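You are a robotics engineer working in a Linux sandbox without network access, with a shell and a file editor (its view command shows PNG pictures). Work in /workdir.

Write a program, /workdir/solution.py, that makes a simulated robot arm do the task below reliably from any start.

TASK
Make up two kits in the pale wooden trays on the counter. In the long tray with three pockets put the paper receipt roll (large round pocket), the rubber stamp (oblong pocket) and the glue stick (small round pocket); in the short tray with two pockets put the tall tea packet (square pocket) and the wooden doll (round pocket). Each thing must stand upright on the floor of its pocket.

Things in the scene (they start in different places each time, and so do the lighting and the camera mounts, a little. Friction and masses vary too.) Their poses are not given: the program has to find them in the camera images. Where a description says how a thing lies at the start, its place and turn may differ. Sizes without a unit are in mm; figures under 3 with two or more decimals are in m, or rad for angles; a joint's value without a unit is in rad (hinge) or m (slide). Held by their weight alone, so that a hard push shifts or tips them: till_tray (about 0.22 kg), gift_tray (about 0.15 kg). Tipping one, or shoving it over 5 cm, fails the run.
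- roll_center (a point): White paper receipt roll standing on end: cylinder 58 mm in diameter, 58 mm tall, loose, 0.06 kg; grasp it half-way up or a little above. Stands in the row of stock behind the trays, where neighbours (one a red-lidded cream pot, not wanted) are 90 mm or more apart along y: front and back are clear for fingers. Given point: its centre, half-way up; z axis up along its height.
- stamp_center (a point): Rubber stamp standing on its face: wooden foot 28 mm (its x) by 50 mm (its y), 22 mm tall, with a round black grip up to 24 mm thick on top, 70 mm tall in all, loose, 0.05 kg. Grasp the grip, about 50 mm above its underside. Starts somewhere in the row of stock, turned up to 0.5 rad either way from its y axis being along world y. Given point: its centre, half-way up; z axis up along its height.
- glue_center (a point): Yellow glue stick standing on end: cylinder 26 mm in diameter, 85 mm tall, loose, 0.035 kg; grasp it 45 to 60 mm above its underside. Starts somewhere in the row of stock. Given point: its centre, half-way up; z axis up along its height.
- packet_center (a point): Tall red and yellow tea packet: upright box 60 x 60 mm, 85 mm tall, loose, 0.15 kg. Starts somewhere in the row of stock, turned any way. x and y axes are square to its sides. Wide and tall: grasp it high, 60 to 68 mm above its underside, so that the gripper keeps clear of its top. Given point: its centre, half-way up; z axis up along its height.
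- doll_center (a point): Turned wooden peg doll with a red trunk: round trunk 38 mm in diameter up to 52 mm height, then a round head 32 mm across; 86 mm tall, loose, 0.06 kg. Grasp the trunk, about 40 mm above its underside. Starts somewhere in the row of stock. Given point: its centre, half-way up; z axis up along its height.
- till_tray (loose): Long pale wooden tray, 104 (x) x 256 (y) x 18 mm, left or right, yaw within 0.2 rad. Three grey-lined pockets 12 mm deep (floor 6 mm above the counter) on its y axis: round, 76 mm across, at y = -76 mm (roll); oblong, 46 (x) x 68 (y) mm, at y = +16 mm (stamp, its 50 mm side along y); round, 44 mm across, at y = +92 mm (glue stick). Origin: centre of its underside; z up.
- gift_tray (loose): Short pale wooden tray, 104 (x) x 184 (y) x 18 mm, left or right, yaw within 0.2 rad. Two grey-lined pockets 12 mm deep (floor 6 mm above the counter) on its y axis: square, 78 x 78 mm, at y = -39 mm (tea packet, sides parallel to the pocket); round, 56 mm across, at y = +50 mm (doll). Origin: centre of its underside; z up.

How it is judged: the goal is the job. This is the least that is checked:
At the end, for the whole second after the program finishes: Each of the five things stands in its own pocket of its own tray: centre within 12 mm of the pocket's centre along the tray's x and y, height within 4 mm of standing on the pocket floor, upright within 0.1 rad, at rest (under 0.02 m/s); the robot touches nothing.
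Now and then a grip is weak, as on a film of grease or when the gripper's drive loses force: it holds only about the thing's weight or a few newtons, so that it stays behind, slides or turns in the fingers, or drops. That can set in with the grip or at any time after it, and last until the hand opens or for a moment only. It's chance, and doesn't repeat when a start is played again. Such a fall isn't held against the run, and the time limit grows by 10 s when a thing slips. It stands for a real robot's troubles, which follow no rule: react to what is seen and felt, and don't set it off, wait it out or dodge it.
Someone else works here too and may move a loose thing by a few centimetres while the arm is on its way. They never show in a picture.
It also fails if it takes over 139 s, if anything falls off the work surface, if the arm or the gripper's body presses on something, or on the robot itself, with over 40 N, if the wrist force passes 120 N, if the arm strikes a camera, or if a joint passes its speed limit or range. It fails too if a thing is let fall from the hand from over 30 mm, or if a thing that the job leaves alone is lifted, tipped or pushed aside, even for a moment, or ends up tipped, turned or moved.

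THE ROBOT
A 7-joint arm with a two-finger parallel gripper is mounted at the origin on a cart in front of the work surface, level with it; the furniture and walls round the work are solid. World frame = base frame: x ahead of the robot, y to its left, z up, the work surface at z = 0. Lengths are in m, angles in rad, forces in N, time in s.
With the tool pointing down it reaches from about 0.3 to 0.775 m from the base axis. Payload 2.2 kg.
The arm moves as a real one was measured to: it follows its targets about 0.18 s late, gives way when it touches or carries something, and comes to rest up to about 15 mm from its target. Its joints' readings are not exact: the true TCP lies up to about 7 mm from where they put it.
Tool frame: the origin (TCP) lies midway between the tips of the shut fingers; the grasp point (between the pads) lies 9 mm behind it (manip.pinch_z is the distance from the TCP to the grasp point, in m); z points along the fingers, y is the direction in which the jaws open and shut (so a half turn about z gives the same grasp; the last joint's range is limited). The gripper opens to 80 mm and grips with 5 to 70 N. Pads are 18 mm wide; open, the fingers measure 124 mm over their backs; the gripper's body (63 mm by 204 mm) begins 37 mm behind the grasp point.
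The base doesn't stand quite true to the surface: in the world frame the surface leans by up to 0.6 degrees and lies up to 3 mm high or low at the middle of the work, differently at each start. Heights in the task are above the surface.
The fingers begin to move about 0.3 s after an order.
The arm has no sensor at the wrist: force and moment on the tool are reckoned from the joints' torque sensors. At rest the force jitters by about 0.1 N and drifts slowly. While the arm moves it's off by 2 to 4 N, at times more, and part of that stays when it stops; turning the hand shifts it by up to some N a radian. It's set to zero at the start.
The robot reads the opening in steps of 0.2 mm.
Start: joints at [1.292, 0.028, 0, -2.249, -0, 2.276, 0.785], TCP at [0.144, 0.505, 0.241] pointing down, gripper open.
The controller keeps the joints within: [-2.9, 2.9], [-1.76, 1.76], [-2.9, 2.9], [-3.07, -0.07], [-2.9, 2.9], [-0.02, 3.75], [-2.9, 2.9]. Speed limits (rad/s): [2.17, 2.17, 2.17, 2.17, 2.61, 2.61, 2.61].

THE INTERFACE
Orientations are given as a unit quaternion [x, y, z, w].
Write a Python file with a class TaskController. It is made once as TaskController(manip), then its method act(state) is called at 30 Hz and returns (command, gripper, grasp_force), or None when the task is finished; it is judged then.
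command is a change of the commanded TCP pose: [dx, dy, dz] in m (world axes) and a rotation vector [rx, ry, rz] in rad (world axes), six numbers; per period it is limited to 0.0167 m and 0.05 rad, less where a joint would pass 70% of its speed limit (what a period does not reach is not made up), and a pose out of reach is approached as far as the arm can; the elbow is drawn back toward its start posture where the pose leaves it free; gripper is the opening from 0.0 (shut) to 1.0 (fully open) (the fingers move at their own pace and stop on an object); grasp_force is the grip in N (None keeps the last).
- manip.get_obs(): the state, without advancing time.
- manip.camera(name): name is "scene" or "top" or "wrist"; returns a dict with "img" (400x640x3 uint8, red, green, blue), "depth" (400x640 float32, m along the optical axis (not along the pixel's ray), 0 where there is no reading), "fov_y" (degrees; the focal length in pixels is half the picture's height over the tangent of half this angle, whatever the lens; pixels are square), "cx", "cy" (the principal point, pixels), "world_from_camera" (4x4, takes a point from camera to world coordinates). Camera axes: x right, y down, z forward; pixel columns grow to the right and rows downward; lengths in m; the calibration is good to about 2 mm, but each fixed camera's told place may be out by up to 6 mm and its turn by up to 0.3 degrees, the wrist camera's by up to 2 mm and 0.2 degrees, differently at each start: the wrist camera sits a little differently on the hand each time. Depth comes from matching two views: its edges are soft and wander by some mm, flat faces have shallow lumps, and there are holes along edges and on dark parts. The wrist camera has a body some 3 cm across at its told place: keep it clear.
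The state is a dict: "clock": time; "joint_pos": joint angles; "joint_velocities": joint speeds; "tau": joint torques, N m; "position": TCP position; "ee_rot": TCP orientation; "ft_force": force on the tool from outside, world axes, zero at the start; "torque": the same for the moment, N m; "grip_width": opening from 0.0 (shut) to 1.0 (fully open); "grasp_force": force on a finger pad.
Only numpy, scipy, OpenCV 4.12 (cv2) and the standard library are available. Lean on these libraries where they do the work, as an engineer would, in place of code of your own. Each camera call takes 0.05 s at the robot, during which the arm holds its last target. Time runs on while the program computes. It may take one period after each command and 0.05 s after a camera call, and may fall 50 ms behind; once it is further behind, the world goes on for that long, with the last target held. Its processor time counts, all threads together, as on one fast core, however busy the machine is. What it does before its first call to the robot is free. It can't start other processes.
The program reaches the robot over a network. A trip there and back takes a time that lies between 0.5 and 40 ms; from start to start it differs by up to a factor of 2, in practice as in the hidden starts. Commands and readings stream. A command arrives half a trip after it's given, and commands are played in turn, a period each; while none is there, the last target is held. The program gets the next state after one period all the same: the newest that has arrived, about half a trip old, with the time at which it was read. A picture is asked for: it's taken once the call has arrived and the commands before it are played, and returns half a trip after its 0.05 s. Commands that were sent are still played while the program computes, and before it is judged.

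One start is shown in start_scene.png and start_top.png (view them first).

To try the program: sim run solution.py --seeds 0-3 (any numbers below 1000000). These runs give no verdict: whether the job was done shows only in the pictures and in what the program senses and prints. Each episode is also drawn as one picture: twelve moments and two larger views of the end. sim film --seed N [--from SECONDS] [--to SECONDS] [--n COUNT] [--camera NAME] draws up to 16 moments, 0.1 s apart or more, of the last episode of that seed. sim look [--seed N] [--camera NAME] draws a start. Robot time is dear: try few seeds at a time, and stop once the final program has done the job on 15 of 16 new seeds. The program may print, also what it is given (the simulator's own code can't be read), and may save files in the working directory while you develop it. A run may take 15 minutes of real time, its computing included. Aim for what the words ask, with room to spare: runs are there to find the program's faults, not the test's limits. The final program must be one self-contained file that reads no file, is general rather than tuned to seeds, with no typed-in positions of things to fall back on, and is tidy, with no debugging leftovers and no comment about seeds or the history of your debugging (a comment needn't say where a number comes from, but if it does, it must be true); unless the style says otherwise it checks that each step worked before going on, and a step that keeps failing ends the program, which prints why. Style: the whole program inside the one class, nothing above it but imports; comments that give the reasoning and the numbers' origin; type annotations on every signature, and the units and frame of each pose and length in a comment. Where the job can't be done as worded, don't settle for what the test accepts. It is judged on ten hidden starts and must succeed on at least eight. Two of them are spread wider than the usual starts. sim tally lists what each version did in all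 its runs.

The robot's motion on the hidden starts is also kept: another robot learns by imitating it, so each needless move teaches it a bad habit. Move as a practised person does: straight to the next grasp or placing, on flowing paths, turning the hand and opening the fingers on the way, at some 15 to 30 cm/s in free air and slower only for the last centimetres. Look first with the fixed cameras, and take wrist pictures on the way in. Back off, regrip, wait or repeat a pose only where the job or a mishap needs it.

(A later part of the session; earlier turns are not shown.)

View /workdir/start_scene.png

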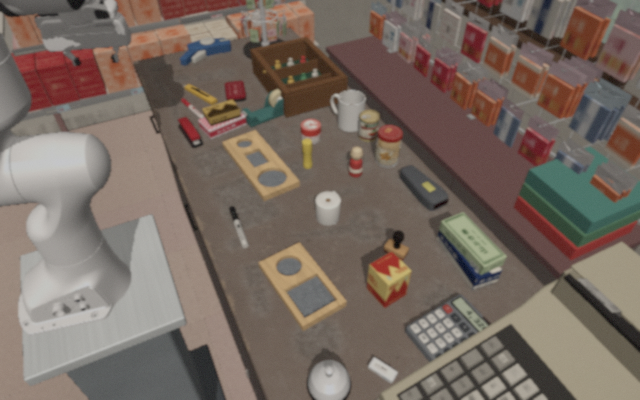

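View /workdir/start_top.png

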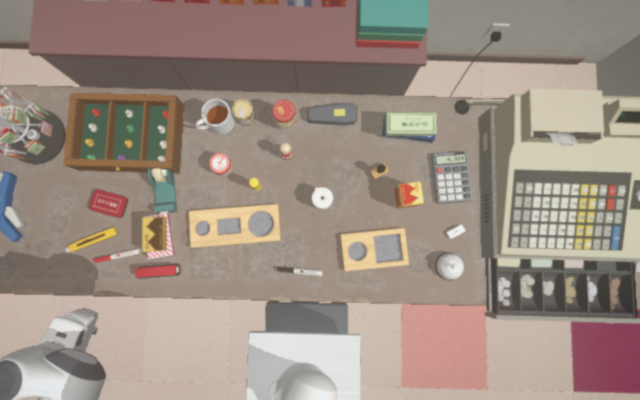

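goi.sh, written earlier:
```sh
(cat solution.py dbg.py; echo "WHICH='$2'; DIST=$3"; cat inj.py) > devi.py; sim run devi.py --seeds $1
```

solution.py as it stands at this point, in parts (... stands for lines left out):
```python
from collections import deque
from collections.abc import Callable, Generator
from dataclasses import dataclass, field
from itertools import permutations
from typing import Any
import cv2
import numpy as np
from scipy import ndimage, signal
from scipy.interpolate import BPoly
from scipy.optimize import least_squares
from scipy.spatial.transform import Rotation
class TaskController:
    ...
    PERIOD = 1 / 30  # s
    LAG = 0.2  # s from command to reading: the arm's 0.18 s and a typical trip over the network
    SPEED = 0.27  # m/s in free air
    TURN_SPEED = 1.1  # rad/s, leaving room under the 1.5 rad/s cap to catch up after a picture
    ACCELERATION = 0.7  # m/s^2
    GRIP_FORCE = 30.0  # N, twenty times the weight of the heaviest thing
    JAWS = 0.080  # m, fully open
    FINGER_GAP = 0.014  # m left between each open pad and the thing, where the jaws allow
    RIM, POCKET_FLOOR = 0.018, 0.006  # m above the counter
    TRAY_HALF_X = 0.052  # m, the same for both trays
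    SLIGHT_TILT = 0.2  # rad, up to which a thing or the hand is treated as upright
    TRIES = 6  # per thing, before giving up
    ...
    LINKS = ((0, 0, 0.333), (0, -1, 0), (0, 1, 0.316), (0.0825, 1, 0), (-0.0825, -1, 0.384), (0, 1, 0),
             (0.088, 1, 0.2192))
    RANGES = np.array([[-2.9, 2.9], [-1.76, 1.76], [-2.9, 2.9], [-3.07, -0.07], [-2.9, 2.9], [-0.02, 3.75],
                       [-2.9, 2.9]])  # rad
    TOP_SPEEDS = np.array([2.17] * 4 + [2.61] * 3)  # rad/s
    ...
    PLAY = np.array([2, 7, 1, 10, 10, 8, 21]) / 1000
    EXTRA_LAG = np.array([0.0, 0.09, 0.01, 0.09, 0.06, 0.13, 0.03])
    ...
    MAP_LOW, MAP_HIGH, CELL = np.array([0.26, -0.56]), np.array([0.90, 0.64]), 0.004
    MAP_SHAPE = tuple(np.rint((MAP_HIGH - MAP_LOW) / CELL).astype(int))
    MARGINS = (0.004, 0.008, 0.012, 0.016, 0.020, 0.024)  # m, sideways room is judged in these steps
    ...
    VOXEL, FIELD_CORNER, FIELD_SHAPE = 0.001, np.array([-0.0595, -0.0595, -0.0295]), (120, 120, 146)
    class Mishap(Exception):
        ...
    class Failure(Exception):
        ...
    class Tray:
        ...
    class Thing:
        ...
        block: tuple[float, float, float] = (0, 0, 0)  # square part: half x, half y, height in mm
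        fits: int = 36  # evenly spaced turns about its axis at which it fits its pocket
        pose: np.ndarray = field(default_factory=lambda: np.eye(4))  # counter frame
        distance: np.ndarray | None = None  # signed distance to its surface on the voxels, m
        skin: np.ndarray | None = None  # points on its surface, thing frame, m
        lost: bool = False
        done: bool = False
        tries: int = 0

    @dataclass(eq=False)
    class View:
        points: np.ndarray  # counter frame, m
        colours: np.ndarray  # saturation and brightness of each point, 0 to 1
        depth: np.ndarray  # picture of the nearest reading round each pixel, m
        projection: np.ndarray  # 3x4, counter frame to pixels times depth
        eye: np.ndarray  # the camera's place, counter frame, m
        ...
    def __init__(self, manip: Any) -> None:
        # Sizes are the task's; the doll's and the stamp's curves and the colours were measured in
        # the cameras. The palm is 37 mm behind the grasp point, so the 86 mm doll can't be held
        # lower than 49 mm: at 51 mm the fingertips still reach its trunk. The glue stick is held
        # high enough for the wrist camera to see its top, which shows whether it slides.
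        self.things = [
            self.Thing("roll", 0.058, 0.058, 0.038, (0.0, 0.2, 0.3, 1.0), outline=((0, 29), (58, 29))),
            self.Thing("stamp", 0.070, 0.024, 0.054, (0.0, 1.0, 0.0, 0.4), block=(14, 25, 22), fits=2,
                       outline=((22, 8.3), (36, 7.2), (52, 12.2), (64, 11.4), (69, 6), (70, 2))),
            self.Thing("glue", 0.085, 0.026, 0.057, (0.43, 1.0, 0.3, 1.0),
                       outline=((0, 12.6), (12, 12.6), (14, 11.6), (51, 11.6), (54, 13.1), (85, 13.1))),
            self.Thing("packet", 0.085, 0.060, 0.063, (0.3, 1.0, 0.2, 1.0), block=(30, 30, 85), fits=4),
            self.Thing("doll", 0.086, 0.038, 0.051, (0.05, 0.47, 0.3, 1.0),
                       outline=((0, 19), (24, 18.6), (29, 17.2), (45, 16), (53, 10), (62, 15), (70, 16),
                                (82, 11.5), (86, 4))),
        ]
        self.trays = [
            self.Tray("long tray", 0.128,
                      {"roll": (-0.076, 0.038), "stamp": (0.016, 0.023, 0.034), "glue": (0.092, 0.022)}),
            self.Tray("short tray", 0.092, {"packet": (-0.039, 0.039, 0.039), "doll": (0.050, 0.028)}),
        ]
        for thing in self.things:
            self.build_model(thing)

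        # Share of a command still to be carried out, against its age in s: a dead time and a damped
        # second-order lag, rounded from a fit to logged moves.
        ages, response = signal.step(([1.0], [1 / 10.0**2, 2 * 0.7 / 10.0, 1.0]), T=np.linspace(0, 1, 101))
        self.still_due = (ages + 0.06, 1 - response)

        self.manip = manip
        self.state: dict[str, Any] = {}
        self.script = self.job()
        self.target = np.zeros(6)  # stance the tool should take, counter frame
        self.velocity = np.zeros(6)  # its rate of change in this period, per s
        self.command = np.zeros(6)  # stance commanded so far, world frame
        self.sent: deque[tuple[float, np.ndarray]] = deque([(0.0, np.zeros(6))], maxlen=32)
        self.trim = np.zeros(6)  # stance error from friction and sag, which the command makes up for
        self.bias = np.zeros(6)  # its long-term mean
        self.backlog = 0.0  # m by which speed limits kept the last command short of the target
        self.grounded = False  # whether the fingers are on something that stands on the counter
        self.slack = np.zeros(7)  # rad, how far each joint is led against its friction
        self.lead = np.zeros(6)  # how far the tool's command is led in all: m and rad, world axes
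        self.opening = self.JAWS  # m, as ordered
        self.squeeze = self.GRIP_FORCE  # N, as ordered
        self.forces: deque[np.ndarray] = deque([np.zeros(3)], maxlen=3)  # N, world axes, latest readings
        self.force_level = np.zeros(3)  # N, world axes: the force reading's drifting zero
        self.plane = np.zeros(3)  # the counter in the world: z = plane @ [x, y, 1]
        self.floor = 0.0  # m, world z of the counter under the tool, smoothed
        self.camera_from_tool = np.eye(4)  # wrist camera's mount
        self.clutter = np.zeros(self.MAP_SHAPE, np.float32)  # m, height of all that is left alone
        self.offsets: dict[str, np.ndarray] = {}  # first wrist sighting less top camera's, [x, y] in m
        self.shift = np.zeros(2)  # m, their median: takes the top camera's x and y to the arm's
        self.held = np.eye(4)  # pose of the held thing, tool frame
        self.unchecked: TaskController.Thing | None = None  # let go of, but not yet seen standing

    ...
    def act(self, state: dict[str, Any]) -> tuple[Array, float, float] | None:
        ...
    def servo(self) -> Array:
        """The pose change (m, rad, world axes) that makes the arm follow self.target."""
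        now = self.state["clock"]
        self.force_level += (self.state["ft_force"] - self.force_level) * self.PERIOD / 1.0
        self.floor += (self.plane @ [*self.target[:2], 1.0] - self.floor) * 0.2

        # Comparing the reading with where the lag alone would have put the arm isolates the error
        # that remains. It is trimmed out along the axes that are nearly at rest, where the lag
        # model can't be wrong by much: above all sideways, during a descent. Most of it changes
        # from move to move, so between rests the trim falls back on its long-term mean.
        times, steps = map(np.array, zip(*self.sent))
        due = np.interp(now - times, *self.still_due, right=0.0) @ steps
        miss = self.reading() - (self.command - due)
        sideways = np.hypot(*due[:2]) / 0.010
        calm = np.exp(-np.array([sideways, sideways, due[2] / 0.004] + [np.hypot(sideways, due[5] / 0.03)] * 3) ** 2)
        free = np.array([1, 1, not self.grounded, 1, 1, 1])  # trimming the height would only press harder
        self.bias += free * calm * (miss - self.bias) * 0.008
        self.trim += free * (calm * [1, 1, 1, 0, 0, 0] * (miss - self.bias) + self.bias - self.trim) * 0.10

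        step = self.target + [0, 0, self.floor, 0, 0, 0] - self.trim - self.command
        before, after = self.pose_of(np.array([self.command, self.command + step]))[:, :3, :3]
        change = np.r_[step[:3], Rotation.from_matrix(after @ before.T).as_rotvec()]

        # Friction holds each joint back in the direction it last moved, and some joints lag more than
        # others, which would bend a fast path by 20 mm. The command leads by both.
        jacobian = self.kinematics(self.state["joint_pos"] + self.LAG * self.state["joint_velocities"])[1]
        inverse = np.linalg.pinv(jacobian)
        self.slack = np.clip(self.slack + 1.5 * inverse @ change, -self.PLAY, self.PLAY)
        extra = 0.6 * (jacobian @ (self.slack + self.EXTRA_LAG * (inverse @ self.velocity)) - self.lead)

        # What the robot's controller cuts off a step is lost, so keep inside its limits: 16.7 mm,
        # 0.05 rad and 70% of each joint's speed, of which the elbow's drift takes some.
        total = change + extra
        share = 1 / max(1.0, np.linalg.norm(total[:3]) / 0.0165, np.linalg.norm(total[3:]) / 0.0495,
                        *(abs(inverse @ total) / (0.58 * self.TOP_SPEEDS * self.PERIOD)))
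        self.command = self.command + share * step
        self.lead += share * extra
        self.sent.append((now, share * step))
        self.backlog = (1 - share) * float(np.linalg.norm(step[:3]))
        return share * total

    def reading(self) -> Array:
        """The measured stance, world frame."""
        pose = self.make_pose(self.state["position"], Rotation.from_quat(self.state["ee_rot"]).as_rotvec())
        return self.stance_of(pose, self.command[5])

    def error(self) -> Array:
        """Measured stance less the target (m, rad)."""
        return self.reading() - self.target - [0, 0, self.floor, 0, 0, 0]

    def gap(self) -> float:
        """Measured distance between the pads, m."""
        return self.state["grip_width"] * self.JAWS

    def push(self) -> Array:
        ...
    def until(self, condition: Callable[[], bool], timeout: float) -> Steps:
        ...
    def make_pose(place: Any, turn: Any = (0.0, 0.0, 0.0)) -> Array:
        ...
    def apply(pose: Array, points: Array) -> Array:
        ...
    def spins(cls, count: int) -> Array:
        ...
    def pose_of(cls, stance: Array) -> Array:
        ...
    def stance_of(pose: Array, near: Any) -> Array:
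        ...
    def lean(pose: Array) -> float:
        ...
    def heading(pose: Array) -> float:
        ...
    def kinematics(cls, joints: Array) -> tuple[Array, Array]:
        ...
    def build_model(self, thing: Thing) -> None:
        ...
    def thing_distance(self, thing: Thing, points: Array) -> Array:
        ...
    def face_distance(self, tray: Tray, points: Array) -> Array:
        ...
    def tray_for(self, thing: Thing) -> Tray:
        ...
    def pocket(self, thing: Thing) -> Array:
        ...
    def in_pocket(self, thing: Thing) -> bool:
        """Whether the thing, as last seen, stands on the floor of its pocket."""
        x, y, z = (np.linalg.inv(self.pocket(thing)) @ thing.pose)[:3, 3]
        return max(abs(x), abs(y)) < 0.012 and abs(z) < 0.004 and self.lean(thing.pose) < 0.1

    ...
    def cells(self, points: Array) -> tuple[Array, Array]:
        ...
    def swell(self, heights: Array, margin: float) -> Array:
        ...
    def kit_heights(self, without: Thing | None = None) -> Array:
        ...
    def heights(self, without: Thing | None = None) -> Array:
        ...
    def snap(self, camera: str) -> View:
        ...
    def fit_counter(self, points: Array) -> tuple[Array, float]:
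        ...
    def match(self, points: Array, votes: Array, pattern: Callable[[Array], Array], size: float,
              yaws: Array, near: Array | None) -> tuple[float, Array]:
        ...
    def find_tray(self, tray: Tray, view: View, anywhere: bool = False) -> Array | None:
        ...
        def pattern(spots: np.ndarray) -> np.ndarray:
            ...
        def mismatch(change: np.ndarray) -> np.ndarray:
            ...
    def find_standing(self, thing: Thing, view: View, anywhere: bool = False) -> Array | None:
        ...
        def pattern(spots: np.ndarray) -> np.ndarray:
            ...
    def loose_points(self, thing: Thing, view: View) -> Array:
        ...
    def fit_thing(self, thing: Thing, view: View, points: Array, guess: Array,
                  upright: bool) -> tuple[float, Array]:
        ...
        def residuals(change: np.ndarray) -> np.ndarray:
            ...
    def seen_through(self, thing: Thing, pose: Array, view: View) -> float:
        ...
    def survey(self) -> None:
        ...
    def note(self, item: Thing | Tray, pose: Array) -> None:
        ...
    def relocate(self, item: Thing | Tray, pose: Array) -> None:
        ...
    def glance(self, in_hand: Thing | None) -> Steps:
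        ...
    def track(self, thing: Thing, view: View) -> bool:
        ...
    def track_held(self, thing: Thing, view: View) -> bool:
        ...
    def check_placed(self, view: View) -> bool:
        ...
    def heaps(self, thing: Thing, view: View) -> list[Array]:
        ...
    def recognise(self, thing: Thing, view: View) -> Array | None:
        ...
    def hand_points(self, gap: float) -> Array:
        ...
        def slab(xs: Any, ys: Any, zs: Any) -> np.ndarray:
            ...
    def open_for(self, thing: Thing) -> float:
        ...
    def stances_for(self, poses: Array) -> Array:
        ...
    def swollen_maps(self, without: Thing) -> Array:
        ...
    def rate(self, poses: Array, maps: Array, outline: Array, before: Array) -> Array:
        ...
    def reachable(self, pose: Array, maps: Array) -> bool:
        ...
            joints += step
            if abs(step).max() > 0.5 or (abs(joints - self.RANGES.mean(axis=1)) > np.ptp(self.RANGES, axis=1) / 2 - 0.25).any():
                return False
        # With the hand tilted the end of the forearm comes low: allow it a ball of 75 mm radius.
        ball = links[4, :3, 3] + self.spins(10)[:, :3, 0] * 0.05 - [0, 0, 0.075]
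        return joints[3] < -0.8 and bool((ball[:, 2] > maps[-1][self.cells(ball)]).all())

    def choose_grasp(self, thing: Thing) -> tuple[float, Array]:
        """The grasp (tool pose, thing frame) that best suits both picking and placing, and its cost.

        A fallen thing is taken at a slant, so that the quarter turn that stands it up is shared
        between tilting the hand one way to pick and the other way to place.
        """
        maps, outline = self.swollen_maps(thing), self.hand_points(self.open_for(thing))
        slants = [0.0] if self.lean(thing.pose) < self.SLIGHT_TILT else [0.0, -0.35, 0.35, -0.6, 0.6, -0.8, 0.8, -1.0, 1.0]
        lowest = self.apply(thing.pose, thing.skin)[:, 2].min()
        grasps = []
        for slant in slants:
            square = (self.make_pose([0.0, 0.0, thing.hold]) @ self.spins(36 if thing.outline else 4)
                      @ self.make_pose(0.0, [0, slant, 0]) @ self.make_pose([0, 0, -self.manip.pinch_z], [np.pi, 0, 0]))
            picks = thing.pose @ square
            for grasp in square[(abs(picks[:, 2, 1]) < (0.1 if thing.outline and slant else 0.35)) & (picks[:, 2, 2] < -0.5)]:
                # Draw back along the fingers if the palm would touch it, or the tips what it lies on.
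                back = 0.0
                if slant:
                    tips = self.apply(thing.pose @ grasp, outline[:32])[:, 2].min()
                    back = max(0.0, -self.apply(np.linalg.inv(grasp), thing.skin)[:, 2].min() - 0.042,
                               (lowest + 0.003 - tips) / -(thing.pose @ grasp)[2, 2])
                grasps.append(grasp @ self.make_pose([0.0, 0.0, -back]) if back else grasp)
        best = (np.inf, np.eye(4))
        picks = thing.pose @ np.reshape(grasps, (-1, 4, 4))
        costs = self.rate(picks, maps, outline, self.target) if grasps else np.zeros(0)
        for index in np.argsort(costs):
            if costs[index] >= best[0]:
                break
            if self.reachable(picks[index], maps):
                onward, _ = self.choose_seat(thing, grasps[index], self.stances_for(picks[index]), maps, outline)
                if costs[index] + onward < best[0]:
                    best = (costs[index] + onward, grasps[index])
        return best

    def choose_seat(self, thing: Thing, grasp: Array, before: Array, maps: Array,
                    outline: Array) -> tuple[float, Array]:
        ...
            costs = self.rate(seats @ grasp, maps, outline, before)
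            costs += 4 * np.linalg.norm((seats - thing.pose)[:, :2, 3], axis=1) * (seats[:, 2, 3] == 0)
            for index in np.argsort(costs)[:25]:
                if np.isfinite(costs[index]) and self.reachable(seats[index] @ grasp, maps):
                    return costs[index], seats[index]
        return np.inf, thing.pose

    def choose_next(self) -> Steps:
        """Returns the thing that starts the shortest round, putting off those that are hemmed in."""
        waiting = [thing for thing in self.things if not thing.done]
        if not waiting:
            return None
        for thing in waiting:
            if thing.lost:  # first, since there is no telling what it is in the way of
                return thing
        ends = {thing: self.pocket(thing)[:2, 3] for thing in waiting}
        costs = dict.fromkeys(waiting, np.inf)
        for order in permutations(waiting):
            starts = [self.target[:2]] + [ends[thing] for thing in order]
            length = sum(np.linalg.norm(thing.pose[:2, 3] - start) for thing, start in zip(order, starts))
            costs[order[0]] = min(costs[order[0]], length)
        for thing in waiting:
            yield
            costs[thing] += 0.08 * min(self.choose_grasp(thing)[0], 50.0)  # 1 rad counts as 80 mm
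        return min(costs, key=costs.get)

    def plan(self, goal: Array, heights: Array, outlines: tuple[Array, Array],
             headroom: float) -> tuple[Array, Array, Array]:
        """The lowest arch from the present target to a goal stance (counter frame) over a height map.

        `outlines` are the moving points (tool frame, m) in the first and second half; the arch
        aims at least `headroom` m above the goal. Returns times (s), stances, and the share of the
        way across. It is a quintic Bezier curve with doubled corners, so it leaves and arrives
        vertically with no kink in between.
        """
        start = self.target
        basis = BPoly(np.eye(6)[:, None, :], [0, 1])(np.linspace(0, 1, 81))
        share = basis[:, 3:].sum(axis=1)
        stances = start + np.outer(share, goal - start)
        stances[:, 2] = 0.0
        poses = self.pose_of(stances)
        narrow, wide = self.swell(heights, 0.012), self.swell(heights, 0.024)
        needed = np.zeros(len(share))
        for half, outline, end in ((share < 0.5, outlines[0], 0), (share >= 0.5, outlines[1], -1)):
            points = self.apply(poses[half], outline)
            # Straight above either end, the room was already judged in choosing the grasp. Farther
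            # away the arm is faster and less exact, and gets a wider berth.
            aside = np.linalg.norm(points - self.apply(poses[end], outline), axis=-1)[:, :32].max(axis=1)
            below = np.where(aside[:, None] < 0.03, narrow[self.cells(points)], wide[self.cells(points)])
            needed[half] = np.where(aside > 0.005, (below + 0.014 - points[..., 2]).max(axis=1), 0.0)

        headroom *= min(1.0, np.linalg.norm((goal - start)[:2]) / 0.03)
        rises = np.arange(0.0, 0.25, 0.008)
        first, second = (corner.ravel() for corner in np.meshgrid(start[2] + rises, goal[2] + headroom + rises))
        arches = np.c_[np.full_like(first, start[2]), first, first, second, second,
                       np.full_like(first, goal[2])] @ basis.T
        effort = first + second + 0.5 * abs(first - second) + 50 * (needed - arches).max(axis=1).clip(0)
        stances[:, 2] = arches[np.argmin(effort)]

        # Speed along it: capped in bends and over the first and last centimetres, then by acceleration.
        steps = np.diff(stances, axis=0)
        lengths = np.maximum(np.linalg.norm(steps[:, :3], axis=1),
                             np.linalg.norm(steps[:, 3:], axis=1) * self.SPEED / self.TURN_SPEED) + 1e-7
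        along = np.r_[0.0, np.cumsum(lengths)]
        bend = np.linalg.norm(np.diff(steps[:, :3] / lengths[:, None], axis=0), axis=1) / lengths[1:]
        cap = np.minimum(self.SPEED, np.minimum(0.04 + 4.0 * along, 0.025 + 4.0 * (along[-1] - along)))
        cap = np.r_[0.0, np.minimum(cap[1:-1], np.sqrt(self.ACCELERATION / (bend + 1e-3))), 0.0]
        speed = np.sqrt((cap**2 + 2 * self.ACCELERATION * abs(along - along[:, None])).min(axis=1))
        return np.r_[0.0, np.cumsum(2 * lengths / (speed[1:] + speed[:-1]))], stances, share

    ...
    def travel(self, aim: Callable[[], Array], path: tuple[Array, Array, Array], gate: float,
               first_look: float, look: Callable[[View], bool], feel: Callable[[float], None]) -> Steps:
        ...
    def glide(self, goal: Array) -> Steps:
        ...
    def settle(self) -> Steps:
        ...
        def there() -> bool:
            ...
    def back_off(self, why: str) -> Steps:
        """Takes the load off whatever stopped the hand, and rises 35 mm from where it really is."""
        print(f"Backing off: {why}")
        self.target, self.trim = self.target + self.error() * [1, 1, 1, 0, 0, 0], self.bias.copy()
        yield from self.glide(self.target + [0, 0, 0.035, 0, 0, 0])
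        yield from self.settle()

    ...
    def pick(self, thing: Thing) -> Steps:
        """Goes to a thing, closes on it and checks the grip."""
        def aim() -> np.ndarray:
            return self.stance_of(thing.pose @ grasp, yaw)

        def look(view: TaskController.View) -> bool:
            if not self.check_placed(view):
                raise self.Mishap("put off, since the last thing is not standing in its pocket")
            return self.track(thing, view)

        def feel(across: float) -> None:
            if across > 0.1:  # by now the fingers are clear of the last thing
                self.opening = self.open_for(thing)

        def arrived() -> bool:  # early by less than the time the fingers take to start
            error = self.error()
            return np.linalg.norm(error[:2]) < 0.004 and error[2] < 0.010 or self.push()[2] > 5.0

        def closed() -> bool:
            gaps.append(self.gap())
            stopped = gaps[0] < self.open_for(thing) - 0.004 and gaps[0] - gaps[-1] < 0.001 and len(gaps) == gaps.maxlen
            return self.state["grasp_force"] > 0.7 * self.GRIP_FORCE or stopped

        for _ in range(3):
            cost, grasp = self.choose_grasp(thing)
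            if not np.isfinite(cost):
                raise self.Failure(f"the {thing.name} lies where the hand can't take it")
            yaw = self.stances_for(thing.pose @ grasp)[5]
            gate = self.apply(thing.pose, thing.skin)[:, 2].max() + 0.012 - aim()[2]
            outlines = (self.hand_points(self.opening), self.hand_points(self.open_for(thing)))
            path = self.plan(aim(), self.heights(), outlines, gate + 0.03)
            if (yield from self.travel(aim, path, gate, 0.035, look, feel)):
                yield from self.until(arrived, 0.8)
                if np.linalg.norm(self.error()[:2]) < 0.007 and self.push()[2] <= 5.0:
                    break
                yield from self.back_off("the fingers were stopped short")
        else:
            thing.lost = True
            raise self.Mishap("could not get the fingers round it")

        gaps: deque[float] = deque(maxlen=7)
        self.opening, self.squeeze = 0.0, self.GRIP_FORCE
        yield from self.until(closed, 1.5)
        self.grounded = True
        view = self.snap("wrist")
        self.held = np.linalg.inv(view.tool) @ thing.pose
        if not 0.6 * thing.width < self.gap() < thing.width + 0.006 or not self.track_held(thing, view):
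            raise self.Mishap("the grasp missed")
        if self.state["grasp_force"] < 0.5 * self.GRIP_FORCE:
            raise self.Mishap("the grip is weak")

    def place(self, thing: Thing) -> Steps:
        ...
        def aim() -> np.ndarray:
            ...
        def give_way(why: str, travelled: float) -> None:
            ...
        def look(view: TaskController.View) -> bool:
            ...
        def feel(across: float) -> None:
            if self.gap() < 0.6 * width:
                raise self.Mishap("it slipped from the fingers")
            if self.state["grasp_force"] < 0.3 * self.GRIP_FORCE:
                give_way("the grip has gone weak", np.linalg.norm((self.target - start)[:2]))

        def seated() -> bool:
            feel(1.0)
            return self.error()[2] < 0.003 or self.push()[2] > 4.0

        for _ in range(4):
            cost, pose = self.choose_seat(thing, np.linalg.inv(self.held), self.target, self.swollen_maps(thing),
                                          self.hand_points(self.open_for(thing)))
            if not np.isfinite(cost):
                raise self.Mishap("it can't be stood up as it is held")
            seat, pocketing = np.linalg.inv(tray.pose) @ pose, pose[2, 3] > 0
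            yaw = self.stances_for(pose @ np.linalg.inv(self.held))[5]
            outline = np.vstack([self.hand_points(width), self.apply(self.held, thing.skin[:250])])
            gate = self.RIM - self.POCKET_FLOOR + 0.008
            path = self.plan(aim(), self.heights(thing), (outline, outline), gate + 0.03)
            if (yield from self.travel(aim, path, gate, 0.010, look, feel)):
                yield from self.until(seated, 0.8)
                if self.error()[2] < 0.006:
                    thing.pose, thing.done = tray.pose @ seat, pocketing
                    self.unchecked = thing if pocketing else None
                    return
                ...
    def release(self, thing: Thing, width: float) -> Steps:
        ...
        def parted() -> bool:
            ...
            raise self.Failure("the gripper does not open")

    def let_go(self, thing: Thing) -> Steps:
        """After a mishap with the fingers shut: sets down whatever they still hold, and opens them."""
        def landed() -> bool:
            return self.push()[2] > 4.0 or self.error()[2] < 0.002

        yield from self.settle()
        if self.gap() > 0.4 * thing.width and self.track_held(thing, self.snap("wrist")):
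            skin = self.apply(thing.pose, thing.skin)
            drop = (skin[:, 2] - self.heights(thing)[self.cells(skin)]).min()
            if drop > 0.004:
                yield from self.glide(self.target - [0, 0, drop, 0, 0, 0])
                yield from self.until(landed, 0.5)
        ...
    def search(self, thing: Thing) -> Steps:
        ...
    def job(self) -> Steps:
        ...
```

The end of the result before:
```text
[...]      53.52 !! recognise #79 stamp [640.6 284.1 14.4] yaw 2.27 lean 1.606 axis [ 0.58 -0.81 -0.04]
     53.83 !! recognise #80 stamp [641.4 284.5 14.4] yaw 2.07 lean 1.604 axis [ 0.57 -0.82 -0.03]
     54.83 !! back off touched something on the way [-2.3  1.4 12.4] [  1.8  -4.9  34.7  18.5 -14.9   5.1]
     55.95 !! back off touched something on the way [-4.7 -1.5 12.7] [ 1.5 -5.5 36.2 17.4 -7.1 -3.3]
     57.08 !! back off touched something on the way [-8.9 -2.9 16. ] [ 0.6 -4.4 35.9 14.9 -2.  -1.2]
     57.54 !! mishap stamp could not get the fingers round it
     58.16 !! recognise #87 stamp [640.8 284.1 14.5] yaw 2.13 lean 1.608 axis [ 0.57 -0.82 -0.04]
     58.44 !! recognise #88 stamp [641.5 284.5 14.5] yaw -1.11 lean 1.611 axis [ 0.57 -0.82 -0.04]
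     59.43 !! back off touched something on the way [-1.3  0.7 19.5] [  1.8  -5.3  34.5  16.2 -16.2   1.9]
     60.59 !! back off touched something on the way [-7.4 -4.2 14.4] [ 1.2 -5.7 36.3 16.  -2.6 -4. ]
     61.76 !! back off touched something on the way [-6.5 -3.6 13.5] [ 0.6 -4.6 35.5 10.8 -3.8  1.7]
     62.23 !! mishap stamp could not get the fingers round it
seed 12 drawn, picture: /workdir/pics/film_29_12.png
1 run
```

```bash
cd /workdir; awk '$1>4.5 && $1<42' data/e17.txt | cut -c1-150; sim film --seed 12 --from 5 --to 41 --n 16 --camera scene
```

View /workdir/pics/film_29_12.png

```text
  4.59    fit #8 packet 0.10 thru 0.02 [570.0 208.4 0.4] yaw 0.40 lean 0.016 tool [569. 210.  57.]
  4.59    held True [ 0.1  0.8 56.4] tilt 0.016 gap 59.4 F 29.9
  4.59 gripped err [  0.1   1.4   2.4   3.2   1.8 -13.5]
  4.59 PLACE packet
  4.59 plan T 1.51 peak 100 goal [427. 210.  62.] [ 0.02 -0.    1.41]
  5.13    fit #9 packet 0.02 thru 0.00 [566.3 207.2 8.9] yaw 0.39 lean 0.006 tool [568. 209.  65.]
  5.13    held True [ 2.2  0.7 56.5] tilt 0.015 gap 59.4 F 29.9
  5.13    tray short tray [429.9 245.1 0.0] yaw -0.14 lean 0.000
  5.17 !! inject packet
  5.72    fit #10 packet 0.08 thru 0.01 [470.9 208.8 19.1] yaw -0.06 lean 0.121 tool [461. 210.  92.]
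  5.72    held True [-0.9 -0.1 73.8] tilt 0.124 gap 67.2 F 0.0
  5.72 !! slid packet 17.4
  5.72    tray short tray [429.6 246.5 0.0] yaw -0.14 lean 0.000
  5.75 gate err [22.9  3.2] bias [-0.3 -0.4  0.4 -2.2 -0.9 -3.4]
  6.15 !! mishap packet it slipped from the fingers
  7.93 !! recognise #11 packet [463.9 206.9 35.1] yaw 3.02 lean 1.411 axis [-0.98  0.11  0.16]
  8.56 !! recognise #12 packet [464.6 206.6 35.1] yaw 3.02 lean 1.410 axis [-0.98  0.11  0.16]
  8.56 PICK packet [464.6 206.6 35.1] yaw 3.02 lean 1.410
  8.56    grasp packet 4.25
  8.56 plan T 2.58 peak 160 goal [406. 213.  40.] [-0.07 -0.61  3.03]
  9.12    fit #13 packet 0.02 thru 0.00 [463.1 207.4 35.3] yaw 3.01 lean 1.411 tool [422. 206. 159.]
  9.67    fit #14 packet 0.04 thru 0.00 [462.9 208.6 35.1] yaw 3.01 lean 1.410 tool [428. 212. 149.]
 10.21    fit #15 packet 0.02 thru 0.00 [460.0 210.8 35.3] yaw 3.02 lean 1.413 tool [409. 221. 142.]
 10.93    fit #16 packet 0.17 thru 0.00 [456.9 209.2 35.3] yaw 3.03 lean 1.415 tool [392. 215. 128.]
 11.93 gate err [ 0.9 -4.7] bias [ 1.   2.1  0.2 -6.7  4.9 -3.1]
 12.11    fit #17 packet 0.26 thru 0.00 [456.9 208.8 35.3] yaw 2.98 lean 1.419 tool [397. 210.  68.]
 13.15    fit #18 packet 0.17 thru 0.00 [455.5 209.6 24.5] yaw 3.05 lean 1.404 tool [399. 216.  41.]
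 13.15    held True [-7.  -0.2 58.4] tilt 0.842 gap 60.1 F 29.8
 13.15 gripped err [  1.1   1.3   0.8 -26.9  58.7   1.5]
 13.15 PLACE packet
 13.15 !! mishap packet it can't be stood up as it is held
 13.23    fit #19 packet 0.18 thru 0.00 [455.5 208.7 24.5] yaw 2.97 lean 1.405 tool [399. 216.  41.]
 13.23    held True [-7.  -1.1 58.4] tilt 0.842 gap 60.1 F 29.8
 14.78 !! recognise #20 packet [458.2 209.9 35.4] yaw 3.01 lean 1.416 axis [-0.98  0.12  0.15]
 15.57 !! recognise #21 packet [458.3 210.2 35.3] yaw 3.01 lean 1.416 axis [-0.98  0.13  0.15]
 15.57 PICK packet [458.3 210.2 35.3] yaw 3.01 lean 1.416
 15.57    grasp packet 2.74
 15.57 plan T 1.13 peak 160 goal [400. 218.  40.] [-0.08 -0.61  3.01]
 16.12    fit #22 packet 0.16 thru 0.00 [458.3 209.8 35.4] yaw 3.01 lean 1.416 tool [396. 211. 158.]
 16.38    fit #23 packet 0.19 thru 0.00 [458.0 209.3 35.4] yaw 3.01 lean 1.417 tool [396. 206. 138.]
 17.02    fit #24 packet 0.25 thru 0.00 [457.8 209.1 35.4] yaw 3.00 lean 1.420 tool [400. 213.  79.]
 17.02 gate err [ 0.5 -3.9] bias [  0.2   0.5  -0.3 -23.   47.2   0.9]
 18.00    fit #25 packet 0.20 thru 0.00 [456.3 209.1 23.2] yaw 3.02 lean 1.398 tool [400. 220.  41.]
 18.00    held True [-7.7 -2.5 59. ] tilt 0.804 gap 60.1 F 29.9
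 18.00 gripped err [  1.1   2.9   0.7 -10.3  26.8  -1.9]
 18.00 PLACE packet
 18.00 plan T 2.42 peak 107 goal [553. 214.  59.] [-0.4   0.7   3.68]
 18.58    fit #26 packet 0.44 thru 0.04 [453.3 215.5 33.0] yaw 2.98 lean 1.399 tool [397. 226.  51.]
 18.58    held True [-7.8 -3.  59.2] tilt 0.834 gap 60.1 F 29.9
 19.40    fit #27 packet 0.09 thru 0.02 [479.8 210.1 71.4] yaw -2.97 lean 1.157 tool [425. 219.  93.]
 19.40    held True [ 2.9 -0.9 59.1] tilt 0.825 gap 60.1 F 29.9
 20.11    fit #28 packet 0.29 thru 0.05 [507.0 181.7 70.0] yaw -2.82 lean 0.732 tool [469. 192. 114.]
 20.11    held True [-0.4 -1.4 59. ] tilt 0.818 gap 59.9 F 59.9
 20.69    fit #29 packet 0.37 thru 0.07 [526.4 185.5 44.0] yaw -2.46 lean 0.219 tool [518. 194. 102.]
 20.69    held True [-4.4  0.1 59.2] tilt 0.816 gap 59.9 F 59.9
 21.44    fit #30 packet 0.35 thru 0.07 [553.4 207.6 14.2] yaw -2.56 lean 0.060 tool [554. 211.  74.]
 21.44    held True [-2.9  1.1 59.4] tilt 0.814 gap 59.9 F 59.9
 21.44 gate err [2.5 3.7] bias [ -1.2  -0.   -0.  -31.6  55.7   2.5]
 21.57 placed err [  1.6   5.8   1.2 -74.1 -57.2  33.4] [ 1.2 -0.2 -0.6]
 21.65    tray long tray [413.3 -188.1 0.0] yaw 0.11 lean 0.000
 21.68    tray short tray None
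 21.75    grasp roll 2.35
 21.78    grasp stamp 2.95
 21.82    grasp glue 1.31
 21.85    grasp packet 1.43
 21.88    grasp doll 2.08
 22.05 PICK packet [548.0 208.0 0.0] yaw -2.62 lean 0.000
 22.05    grasp packet 1.43
 22.05 plan T 1.89 peak 114 goal [548. 208.  54.] [0.   0.   3.67]
 22.83    fit #32 packet 0.06 thru 0.00 [559.3 210.0 0.1] yaw -2.57 lean 0.003 tool [568. 221.  99.]
 23.35    fit #33 packet 0.04 thru 0.00 [558.1 210.5 0.1] yaw -2.58 lean 0.003 tool [574. 224. 105.]
 25.12    fit #34 packet 0.05 thru 0.01 [558.3 211.6 0.1] yaw -2.59 lean 0.004 tool [557. 210.  89.]
 25.12 gate err [-0.3 -0.8] bias [  3.5   1.9  -0.7 -71.5  11.7  13.6]
 26.18    fit #35 packet 0.03 thru 0.00 [558.5 211.6 0.2] yaw -2.59 lean 0.014 tool [560. 213.  54.]
 26.18    held True [-3.  -0.9 53.7] tilt 0.053 gap 60.1 F 29.9
 26.18 gripped err [  2.    1.8  -0.3 -43.  -15.3  -1.5]
 26.18 PLACE packet
 26.18 plan T 1.59 peak 98 goal [427. 208.  60.] [-0.05  0.02  3.  ]
 26.73    fit #36 packet 0.04 thru 0.00 [554.1 207.8 14.1] yaw -2.61 lean 0.017 tool [556. 210.  68.]
 26.73    held True [-3.  -1.4 53.7] tilt 0.053 gap 60.1 F 29.9
 26.73    tray short tray [430.6 248.9 0.0] yaw -0.13 lean 0.000
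 27.03    fit #37 packet 0.02 thru 0.00 [512.1 203.0 33.4] yaw -2.83 lean 0.032 tool [516. 204.  87.]
 27.03    held True [-3.1 -1.  53.6] tilt 0.049 gap 60.1 F 29.9
 27.03    tray short tray [430.1 249.6 0.0] yaw -0.13 lean 0.000
 27.42    fit #38 packet 0.01 thru 0.00 [442.2 206.9 37.5] yaw 3.13 lean 0.060 tool [448. 209.  91.]
 27.42    held True [-3.1 -1.2 53.6] tilt 0.040 gap 60.1 F 29.9
 27.42    tray short tray [429.9 251.2 0.0] yaw -0.13 lean 0.000
 27.90    fit #39 packet 0.03 thru 0.00 [419.1 206.1 14.9] yaw 3.01 lean 0.064 tool [426. 208.  68.]
 27.90    held True [-3.1 -1.8 53.6] tilt 0.037 gap 60.1 F 29.9
 27.90    tray short tray [428.7 252.0 0.0] yaw -0.13 lean 0.000
 27.90 gate err [-1.4 -6.7] bias [  2.1   1.3  -1.4 -85.3  12.1  14. ]
 28.07 placed err [ -0.6  -6.2   2.4 -11.5  56.8  -4.8] [-0.5 -1.7  3.2]
 28.14    tray long tray [413.6 -188.2 0.0] yaw 0.11 lean 0.000
 28.18    tray short tray None
 28.24    grasp roll 1.75
 28.27    grasp stamp 2.35
 28.31    grasp glue 0.71
 28.34    grasp doll 1.74
 28.54 PICK stamp [675.8 202.9 0.0] yaw 2.32 lean 0.000
 28.54    grasp stamp 2.35
 28.54 plan T 2.18 peak 134 goal [676. 203.  45.] [ 0.   -0.    3.02]
 29.32    fit #41 packet 0.05 thru 0.00 [423.0 212.4 6.1] yaw 3.02 lean 0.011 tool [433. 220. 110.]
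 29.32 FINAL packet True [-0.5 -1.0 0.1] yaw -3.13 lean 0.011
 29.32    fit #41 stamp inf thru 0.00 [675.8 202.9 0.0] yaw 2.32 lean 0.000 tool [433. 220. 110.]
 29.77    fit #42 stamp 0.12 thru 0.00 [674.0 198.3 -0.1] yaw 2.74 lean 0.014 tool [514. 219. 144.]
 29.77    grasp stamp 1.85
 29.77 plan T 2.11 peak 127 goal [673. 199.  45.] [-0.01 -0.01  1.69]
 30.08    fit #43 stamp 0.08 thru 0.00 [673.9 197.9 0.0] yaw 2.74 lean 0.027 tool [565. 207. 122.]
 30.53    fit #44 stamp 0.12 thru 0.00 [673.7 197.4 -0.0] yaw 2.73 lean 0.025 tool [578. 208. 128.]
 30.95    fit #45 stamp 0.12 thru 0.00 [673.0 197.2 -0.0] yaw 2.74 lean 0.019 tool [612. 204. 120.]
 31.39    fit #46 stamp 0.09 thru 0.00 [672.4 197.8 -0.0] yaw 2.71 lean 0.017 tool [650. 201. 103.]
 31.93 gate err [-3.1 -1.4] bias [  0.9  -0.2  -1.  -83.2  26.9  13.6]
 32.04    fit #47 stamp 0.08 thru 0.00 [672.2 198.8 -0.0] yaw 2.70 lean 0.015 tool [670. 197.  70.]
 33.09    fit #48 stamp 0.08 thru 0.00 [672.6 198.3 0.2] yaw 2.73 lean 0.046 tool [672. 199.  45.]
 33.09    held True [-1.1  0.5 45. ] tilt 0.153 gap 22.8 F 30.0
 33.09 gripped err [ 3.000e-01 -3.000e-01 -1.000e-01  1.066e+02  5.490e+01 -2.300e+00]
 33.09 PLACE stamp
 33.09 plan T 2.82 peak 120 goal [ 411. -174.   51.] [0.08 0.13 2.16]
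 33.70    fit #49 stamp 0.08 thru 0.00 [674.7 197.9 21.7] yaw 2.76 lean 0.060 tool [674. 199.  67.]
 33.70    held True [-1.1  0.5 45. ] tilt 0.150 gap 22.8 F 30.0
 33.70    tray long tray None
 33.77 !! inject stamp
 34.32    fit #50 stamp 3.28 thru 0.46 [622.3 122.6 74.0] yaw 2.74 lean 0.057 tool [615. 105. 117.]
 34.32    fit #50 stamp inf thru 1.00 [674.7 197.9 21.7] yaw 2.76 lean 0.060 tool [615. 105. 117.]
 34.32    held False [-1.1  0.5 45. ] tilt 0.150 gap 30.6 F 1.0
 34.32 !! mishap stamp it left the hand
 36.21 !! recognise #52 stamp None
 38.58 !! recognise #54 stamp [642.6 288.0 14.4] yaw 2.23 lean 1.606 axis [ 0.59 -0.81 -0.04]
 38.86 !! recognise #55 stamp [642.4 287.8 14.5] yaw 2.23 lean 1.608 axis [ 0.6  -0.8  -0.04]
 38.86 PICK stamp [642.4 287.8 14.5] yaw 2.23 lean 1.608
 38.86    grasp stamp 24.41
 38.86 plan T 1.72 peak 160 goal [673. 247.   9.] [0.49 0.36 2.21]
 39.32    fit #56 stamp 0.09 thru 0.00 [642.7 288.0 14.4] yaw 2.38 lean 1.604 tool [652. 268. 157.]
 39.77    fit #57 stamp 0.06 thru 0.00 [642.5 286.8 14.4] yaw 2.22 lean 1.607 tool [648. 265. 141.]
 40.24    fit #58 stamp 0.02 thru 0.00 [640.8 286.7 14.5] yaw 2.17 lean 1.608 tool [666. 241.  81.]
 40.34 !! back off touched something on the way [-14.2  -6.4  13.3] [ -1.7  -8.7  21.3 -53.3  54.8  46.7]
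 41.14    grasp stamp 23.83
 41.14 plan T 1.02 peak 101 goal [671. 244.  10.] [0.66 0.47 2.19]
 41.46    fit #59 stamp 0.07 thru 0.00 [641.2 286.3 14.5] yaw 2.17 lean 1.608 tool [672. 238.  95.]
 41.71    fit #60 stamp 0.09 thru 0.01 [640.1 286.0 14.5] yaw 2.28 lean 1.608 tool [664. 237.  75.]
 41.77 !! back off touched something on the way [-2.1 -0.  13.4] [ -7.   -2.3  21.7 -61.9   6.2  53.4]
picture: /workdir/pics/part_1_12.png
```

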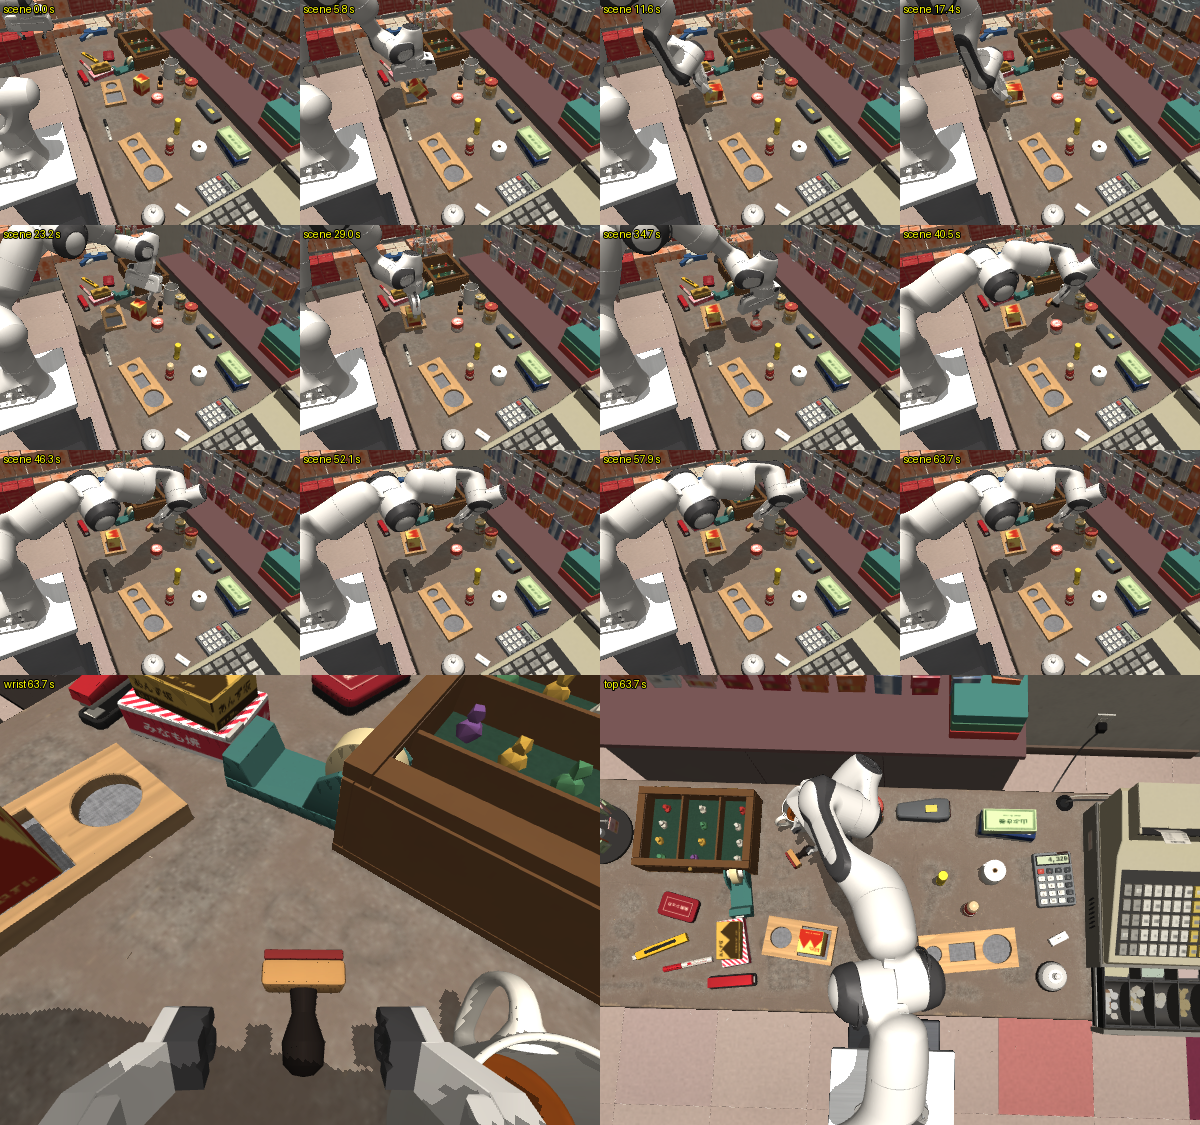

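```bash
cd /workdir; python3 - <<'E'
s=open('solution.py').read()
def rep(a,b):
    global s
    assert s.count(a)==1,(s.count(a),a)
    s=s.replace(a,b)
def span(a,b,new):
    global s
    i=s.index(a); j=s.index(b,i) if b else len(s)
    s=s[:i]+new+s[j:]
span("        step = self.target + [0, 0, self.floor","    def reading(self)",'''        # Friction holds each joint back in the direction it last moved, and some joints lag more than
        # others, which would bend a fast path by 20 mm. The command leads by both.
        step = self.target + [0, 0, self.floor, 0, 0, 0] - self.trim - self.command
        jacobian = self.kinematics(self.state["joint_pos"] + self.LAG * self.state["joint_velocities"])[1]
        inverse = np.linalg.pinv(jacobian)
        self.slack = np.clip(self.slack + 1.5 * inverse @ step, -self.PLAY, self.PLAY)
        extra = 0.6 * (jacobian @ (self.slack + self.EXTRA_LAG * (inverse @ self.velocity)) - self.lead)

        def change(share: float) -> np.ndarray:  # m and rad, world axes, for this share of the step
            leads = np.array([self.lead, self.lead + share * extra])
            stances = np.array([self.command, self.command + share * step])
            before, after = self.make_pose(0.0, leads[:, 3:]) @ self.pose_of(stances)
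            turn = Rotation.from_matrix(after[:3, :3] @ before[:3, :3].T).as_rotvec()
            return np.r_[share * (step + extra)[:3], turn]

        # What the robot's controller cuts off a step is lost, so keep inside its limits: 16.7 mm,
        # 0.05 rad and 70% of each joint's speed, of which the elbow's drift takes some.
        whole = change(1.0)
        part = 1 / max(1.0, np.linalg.norm(whole[:3]) / 0.0165, np.linalg.norm(whole[3:]) / 0.048,
                       *(abs(inverse @ whole) / (0.58 * self.TOP_SPEEDS * self.PERIOD)))
        result = change(part)
        self.command, self.lead = self.command + part * step, self.lead + part * extra
        self.sent.append((now, part * step))
        self.backlog = (1 - part) * float(np.linalg.norm(step * [1, 1, 1, 0.2, 0.2, 0.2]))
        return result

''')
rep("# m by which speed limits kept the last command short of the target","# m by which speed limits kept the last command short; a radian counts 0.2 m")
rep('''        tries: int = 0
''','''        tries: int = 0
        blocked: list[np.ndarray] = field(default_factory=list)  # stances at which the hand was stopped
''')
span("    def choose_grasp(","    def choose_next(",'''    def grasps(self, thing: Thing, outline: Array) -> Array:
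        """Tool poses (thing frame) that would hold a thing; `outline` is from hand_points.

        A standing thing is taken from straight above. A fallen one is also offered slanted grasps,
        which share the quarter turn that stands it up between tilting the hand one way to pick and
        the other way to place.
        """
        centred = self.make_pose([0.0, 0.0, thing.hold]) @ self.spins(36 if thing.outline else 4)
        facing = self.make_pose([0.0, 0.0, -self.manip.pinch_z], [np.pi, 0, 0])
        if self.lean(thing.pose) < self.SLIGHT_TILT:
            return centred @ facing
        lowest, found = self.apply(thing.pose, thing.skin)[:, 2].min(), []
        for slant in np.radians([0, -20, 20, -35, 35, -45, 45, -57, 57, -90, 90, -115, 115]):
            for grasp in centred @ self.make_pose(0.0, [0, slant, 0]) @ facing:
                pick = thing.pose @ grasp
                if abs(pick[2, 1]) < (0.1 if thing.outline else 0.35) and pick[2, 2] < -0.5:  # jaws level, from above
                    # Draw back along the fingers if the palm would touch it, or the tips what it lies on.
                    back = max(-self.apply(np.linalg.inv(grasp), thing.skin)[:, 2].min() - 0.042,
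                               (lowest + 0.003 - self.apply(pick, outline[:32])[:, 2].min()) / -pick[2, 2], 0.0)
                    found.append(grasp @ self.make_pose([0.0, 0.0, -back]))
        return np.reshape(found, (-1, 4, 4))

    def choose_grasp(self, thing: Thing) -> tuple[float, Array]:
        """The grasp (tool pose, thing frame) that best suits both picking and placing, and its cost."""
        maps, outline = self.swollen_maps(thing), self.hand_points(self.open_for(thing))
        grasps, best = self.grasps(thing, outline), (np.inf, np.eye(4))
        if not len(grasps):
            return best
        picks = thing.pose @ grasps
        costs = self.rate(picks, maps, outline, self.target)
        for stance in thing.blocked:
            costs += 6.0 * (np.linalg.norm((self.stances_for(picks) - stance) * [10, 10, 10, 1, 1, 1], axis=1) < 0.25)
        for index in np.argsort(costs):
            if costs[index] >= best[0]:
                break
            if self.reachable(picks[index], maps):
                onward, _ = self.choose_seat(thing, grasps[index], self.stances_for(picks[index]), maps, outline)
                if costs[index] + onward < best[0]:
                    best = (costs[index] + onward, grasps[index])
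        return best

    def choose_seat(self, thing: Thing, grasp: Array, before: Array, maps: Array,
                    outline: Array) -> tuple[float, Array]:
        """The best pose (counter frame) to put a thing down in, held by this grasp, and its cost.

        That is in its pocket, unless the hand would be well tilted. Then it is stood on a free part
        of the counter, to be taken again from above; or, failing that, laid there across the arm's
        reach, where there is room to stand it up. The other arguments are as for `rate`.
        """
        if -grasp[2, 2] > np.cos(2 * self.SLIGHT_TILT):
            seats = self.pocket(thing) @ self.spins(thing.fits)
            costs = np.zeros(len(seats))
        else:
            spots = np.argwhere(self.swell(maps[-1], 0.028)[::8, ::8] == 0) * 8 * self.CELL + self.MAP_LOW
            spots = spots[(abs(np.linalg.norm(spots, axis=1) - 0.52) < 0.12) & (spots[:, 0] > 0.36)]  # easy reach
            spots = spots[np.argsort(np.linalg.norm(spots - thing.pose[:2, 3], axis=1))[:60:5]]
            lying = thing.pose.copy()
            skin = thing.skin @ lying[:3, :3].T
            lying[:3, 3] = -np.r_[skin[:, :2].mean(axis=0), skin[:, 2].min()]
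            seats = np.reshape([self.make_pose([*spot, 0.0]) @ self.spins(12) @ attitude
                                for spot in spots for attitude in (np.eye(4), lying)], (-1, 4, 4))
            if not len(seats):
                return np.inf, thing.pose
            outward = abs(np.sum(seats[:, :2, 2] * seats[:, :2, 3], axis=1))
            elbow_room = self.swell(maps[-1], 0.08)[self.cells(seats[:, :3, 3])] < 0.03
            costs = 4 * np.linalg.norm((seats - thing.pose)[:, :2, 3], axis=1)
            costs += (seats[:, 2, 2] < 0.999) * (7.0 + 4 * outward - 2 * elbow_room)
        costs += self.rate(seats @ grasp, maps, outline, before)
        for index in np.argsort(costs)[:60]:
            if np.isfinite(costs[index]) and self.reachable(seats[index] @ grasp, maps):
                return costs[index], seats[index]
        return np.inf, thing.pose

''')
rep("axis=-1)[:, :32].max(axis=1)","axis=-1).max(axis=1)")
rep('''                yield from self.back_off("the fingers were stopped short")
        else:''','''                yield from self.back_off("the fingers were stopped short")
            if self.stopped:
                thing.blocked.append(aim())
        else:''')
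rep('''        for _ in range(3):
            cost, grasp = self.choose_grasp(thing)''','''        for _ in range(3):
            self.stopped = False
            cost, grasp = self.choose_grasp(thing)''')
rep('''        print(f"Backing off: {why}")
''','''        print(f"Backing off: {why}")
        self.stopped = True
''')
rep('''        self.held = np.eye(4)''','''        self.stopped = False  # whether the hand had to back off since this was last cleared
        self.held = np.eye(4)''')
rep("pose[2, 3] > 0\n","np.allclose(pose[:3, 3], self.pocket(thing)[:3, 3])\n")
rep('''                    thing.pose, thing.done = tray.pose @ seat, pocketing
''','''                    thing.pose, thing.done = tray.pose @ seat, pocketing
                    thing.lost = self.lean(thing.pose) > self.SLIGHT_TILT  # laid down, it may roll
''')
rep("            if self.gap() < 0.6 * width:\n","            if self.gap() < width - 0.003 and self.state[\"grasp_force\"] < 0.5 or self.gap() < 0.5 * width:\n")
rep('''        yield from self.settle()
        if self.gap() > 0.4''','''        self.target = self.target + [0, 0, max(self.error()[2], 0.0), 0, 0, 0]  # don't go on down onto it
        yield from self.settle()
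        if self.gap() > 0.4''')
rep("return max(abs(x), abs(y)) < 0.012 and abs(z) < 0.004 and self.lean(thing.pose) < 0.1","return bool(max(abs(x), abs(y)) < 0.012 and abs(z) < 0.004 and self.lean(thing.pose) < 0.1)")
open('solution.py','w').write(s)
E
sh goi.sh 12 "glue doll stamp roll" 0.004
```

```text
seed 12: ran (53.25 s, 2.02 s of it while the program computed)
  peaks (forces smoothed over 0.04 s; joint_speed as a share of its limit): {'wrist_N': 24.37, 'joint_speed': 0.67}
  printed:
    The packet: the grip has gone weak
    The stamp: it left the hand
    Backing off: lost sight of the goal
    Backing off: lost sight of the goal
    Backing off: lost sight of the goal
    The stamp: could not get the fingers round it
    The stamp: it slides in the fingers
    The stamp: the grip has gone weak
    The stamp: it can't be stood up as it is held
    Giving up: the stamp is not in its pocket after 6 tries
    log 18 [('roll', False, 0), ('stamp', False, 7), ('glue', False, 0), ('packet', True, 2), ('doll', False, 0)]
     packet True [-0.7 -0.7 0.1] 
    gates [1.1, 4.7, 3.0, 4.4, 8.1, 7.6, 10.9, 1.8] extra [0.3, 0.2, 0.3, -1.0, 0.4, 1.9, 1.9, 1.9, 0.6, 0.5, 0.5, -1.0, 1.1, 1.0]
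      4.76 !! mishap packet the grip has gone weak
     13.27 !! inject stamp
     13.81 !! mishap stamp it left the hand
     15.12 !! relocate stamp [-29.   4.]
     18.06 !! back off lost sight of the goal [-0.5 -0.2 -0.1] [ 0.4 -1.1  0.1 -1.2 -4.4  6.2]
     21.14 !! back off lost sight of the goal [ 0.5  0.8 -0.2] [-0.2  0.1  0.2 -0.3  0.5 -4.8]
     24.12 !! back off lost sight of the goal [ 0.2 -0.2 -0.8] [ 0.4  0.4  0.1 -0.   0.4 -4.7]
     24.59 !! mishap stamp could not get the fingers round it
     25.25 !! recognise #46 stamp [631.1 195.3 14.6] yaw -2.82 lean 1.615 axis [ 0.89  0.46 -0.04]
     25.73 !! recognise #47 stamp [631.2 195.6 14.5] yaw -2.73 lean 1.611 axis [ 0.89  0.45 -0.04]
     29.36 !! mishap stamp it slides in the fingers
     32.02 !! recognise #55 stamp [623.1 191.6 14.5] yaw -2.61 lean 1.613 axis [ 0.86  0.5  -0.04]
     32.31 !! recognise #56 stamp [622.8 192.3 14.6] yaw 0.42 lean 1.612 axis [ 0.88  0.48 -0.04]
     34.98 !! mishap stamp the grip has gone weak
     36.77 !! recognise #62 stamp [623.7 191.9 14.5] yaw -2.64 lean 1.615 axis [ 0.86  0.51 -0.04]
     37.06 !! recognise #63 stamp [623.5 192.6 14.6] yaw 0.61 lean 1.616 axis [ 0.87  0.5  -0.05]
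     40.72 !! mishap stamp it can't be stood up as it is held
     43.41 !! recognise #71 stamp [544.0 76.3 14.6] yaw -1.73 lean 1.613 axis [ 0.27  0.96 -0.04]
     43.69 !! recognise #72 stamp [543.3 76.5 14.6] yaw 1.41 lean 1.615 axis [ 0.29  0.96 -0.04]
seed 12 drawn, picture: /workdir/pics/film_30_12.png
1 run
```

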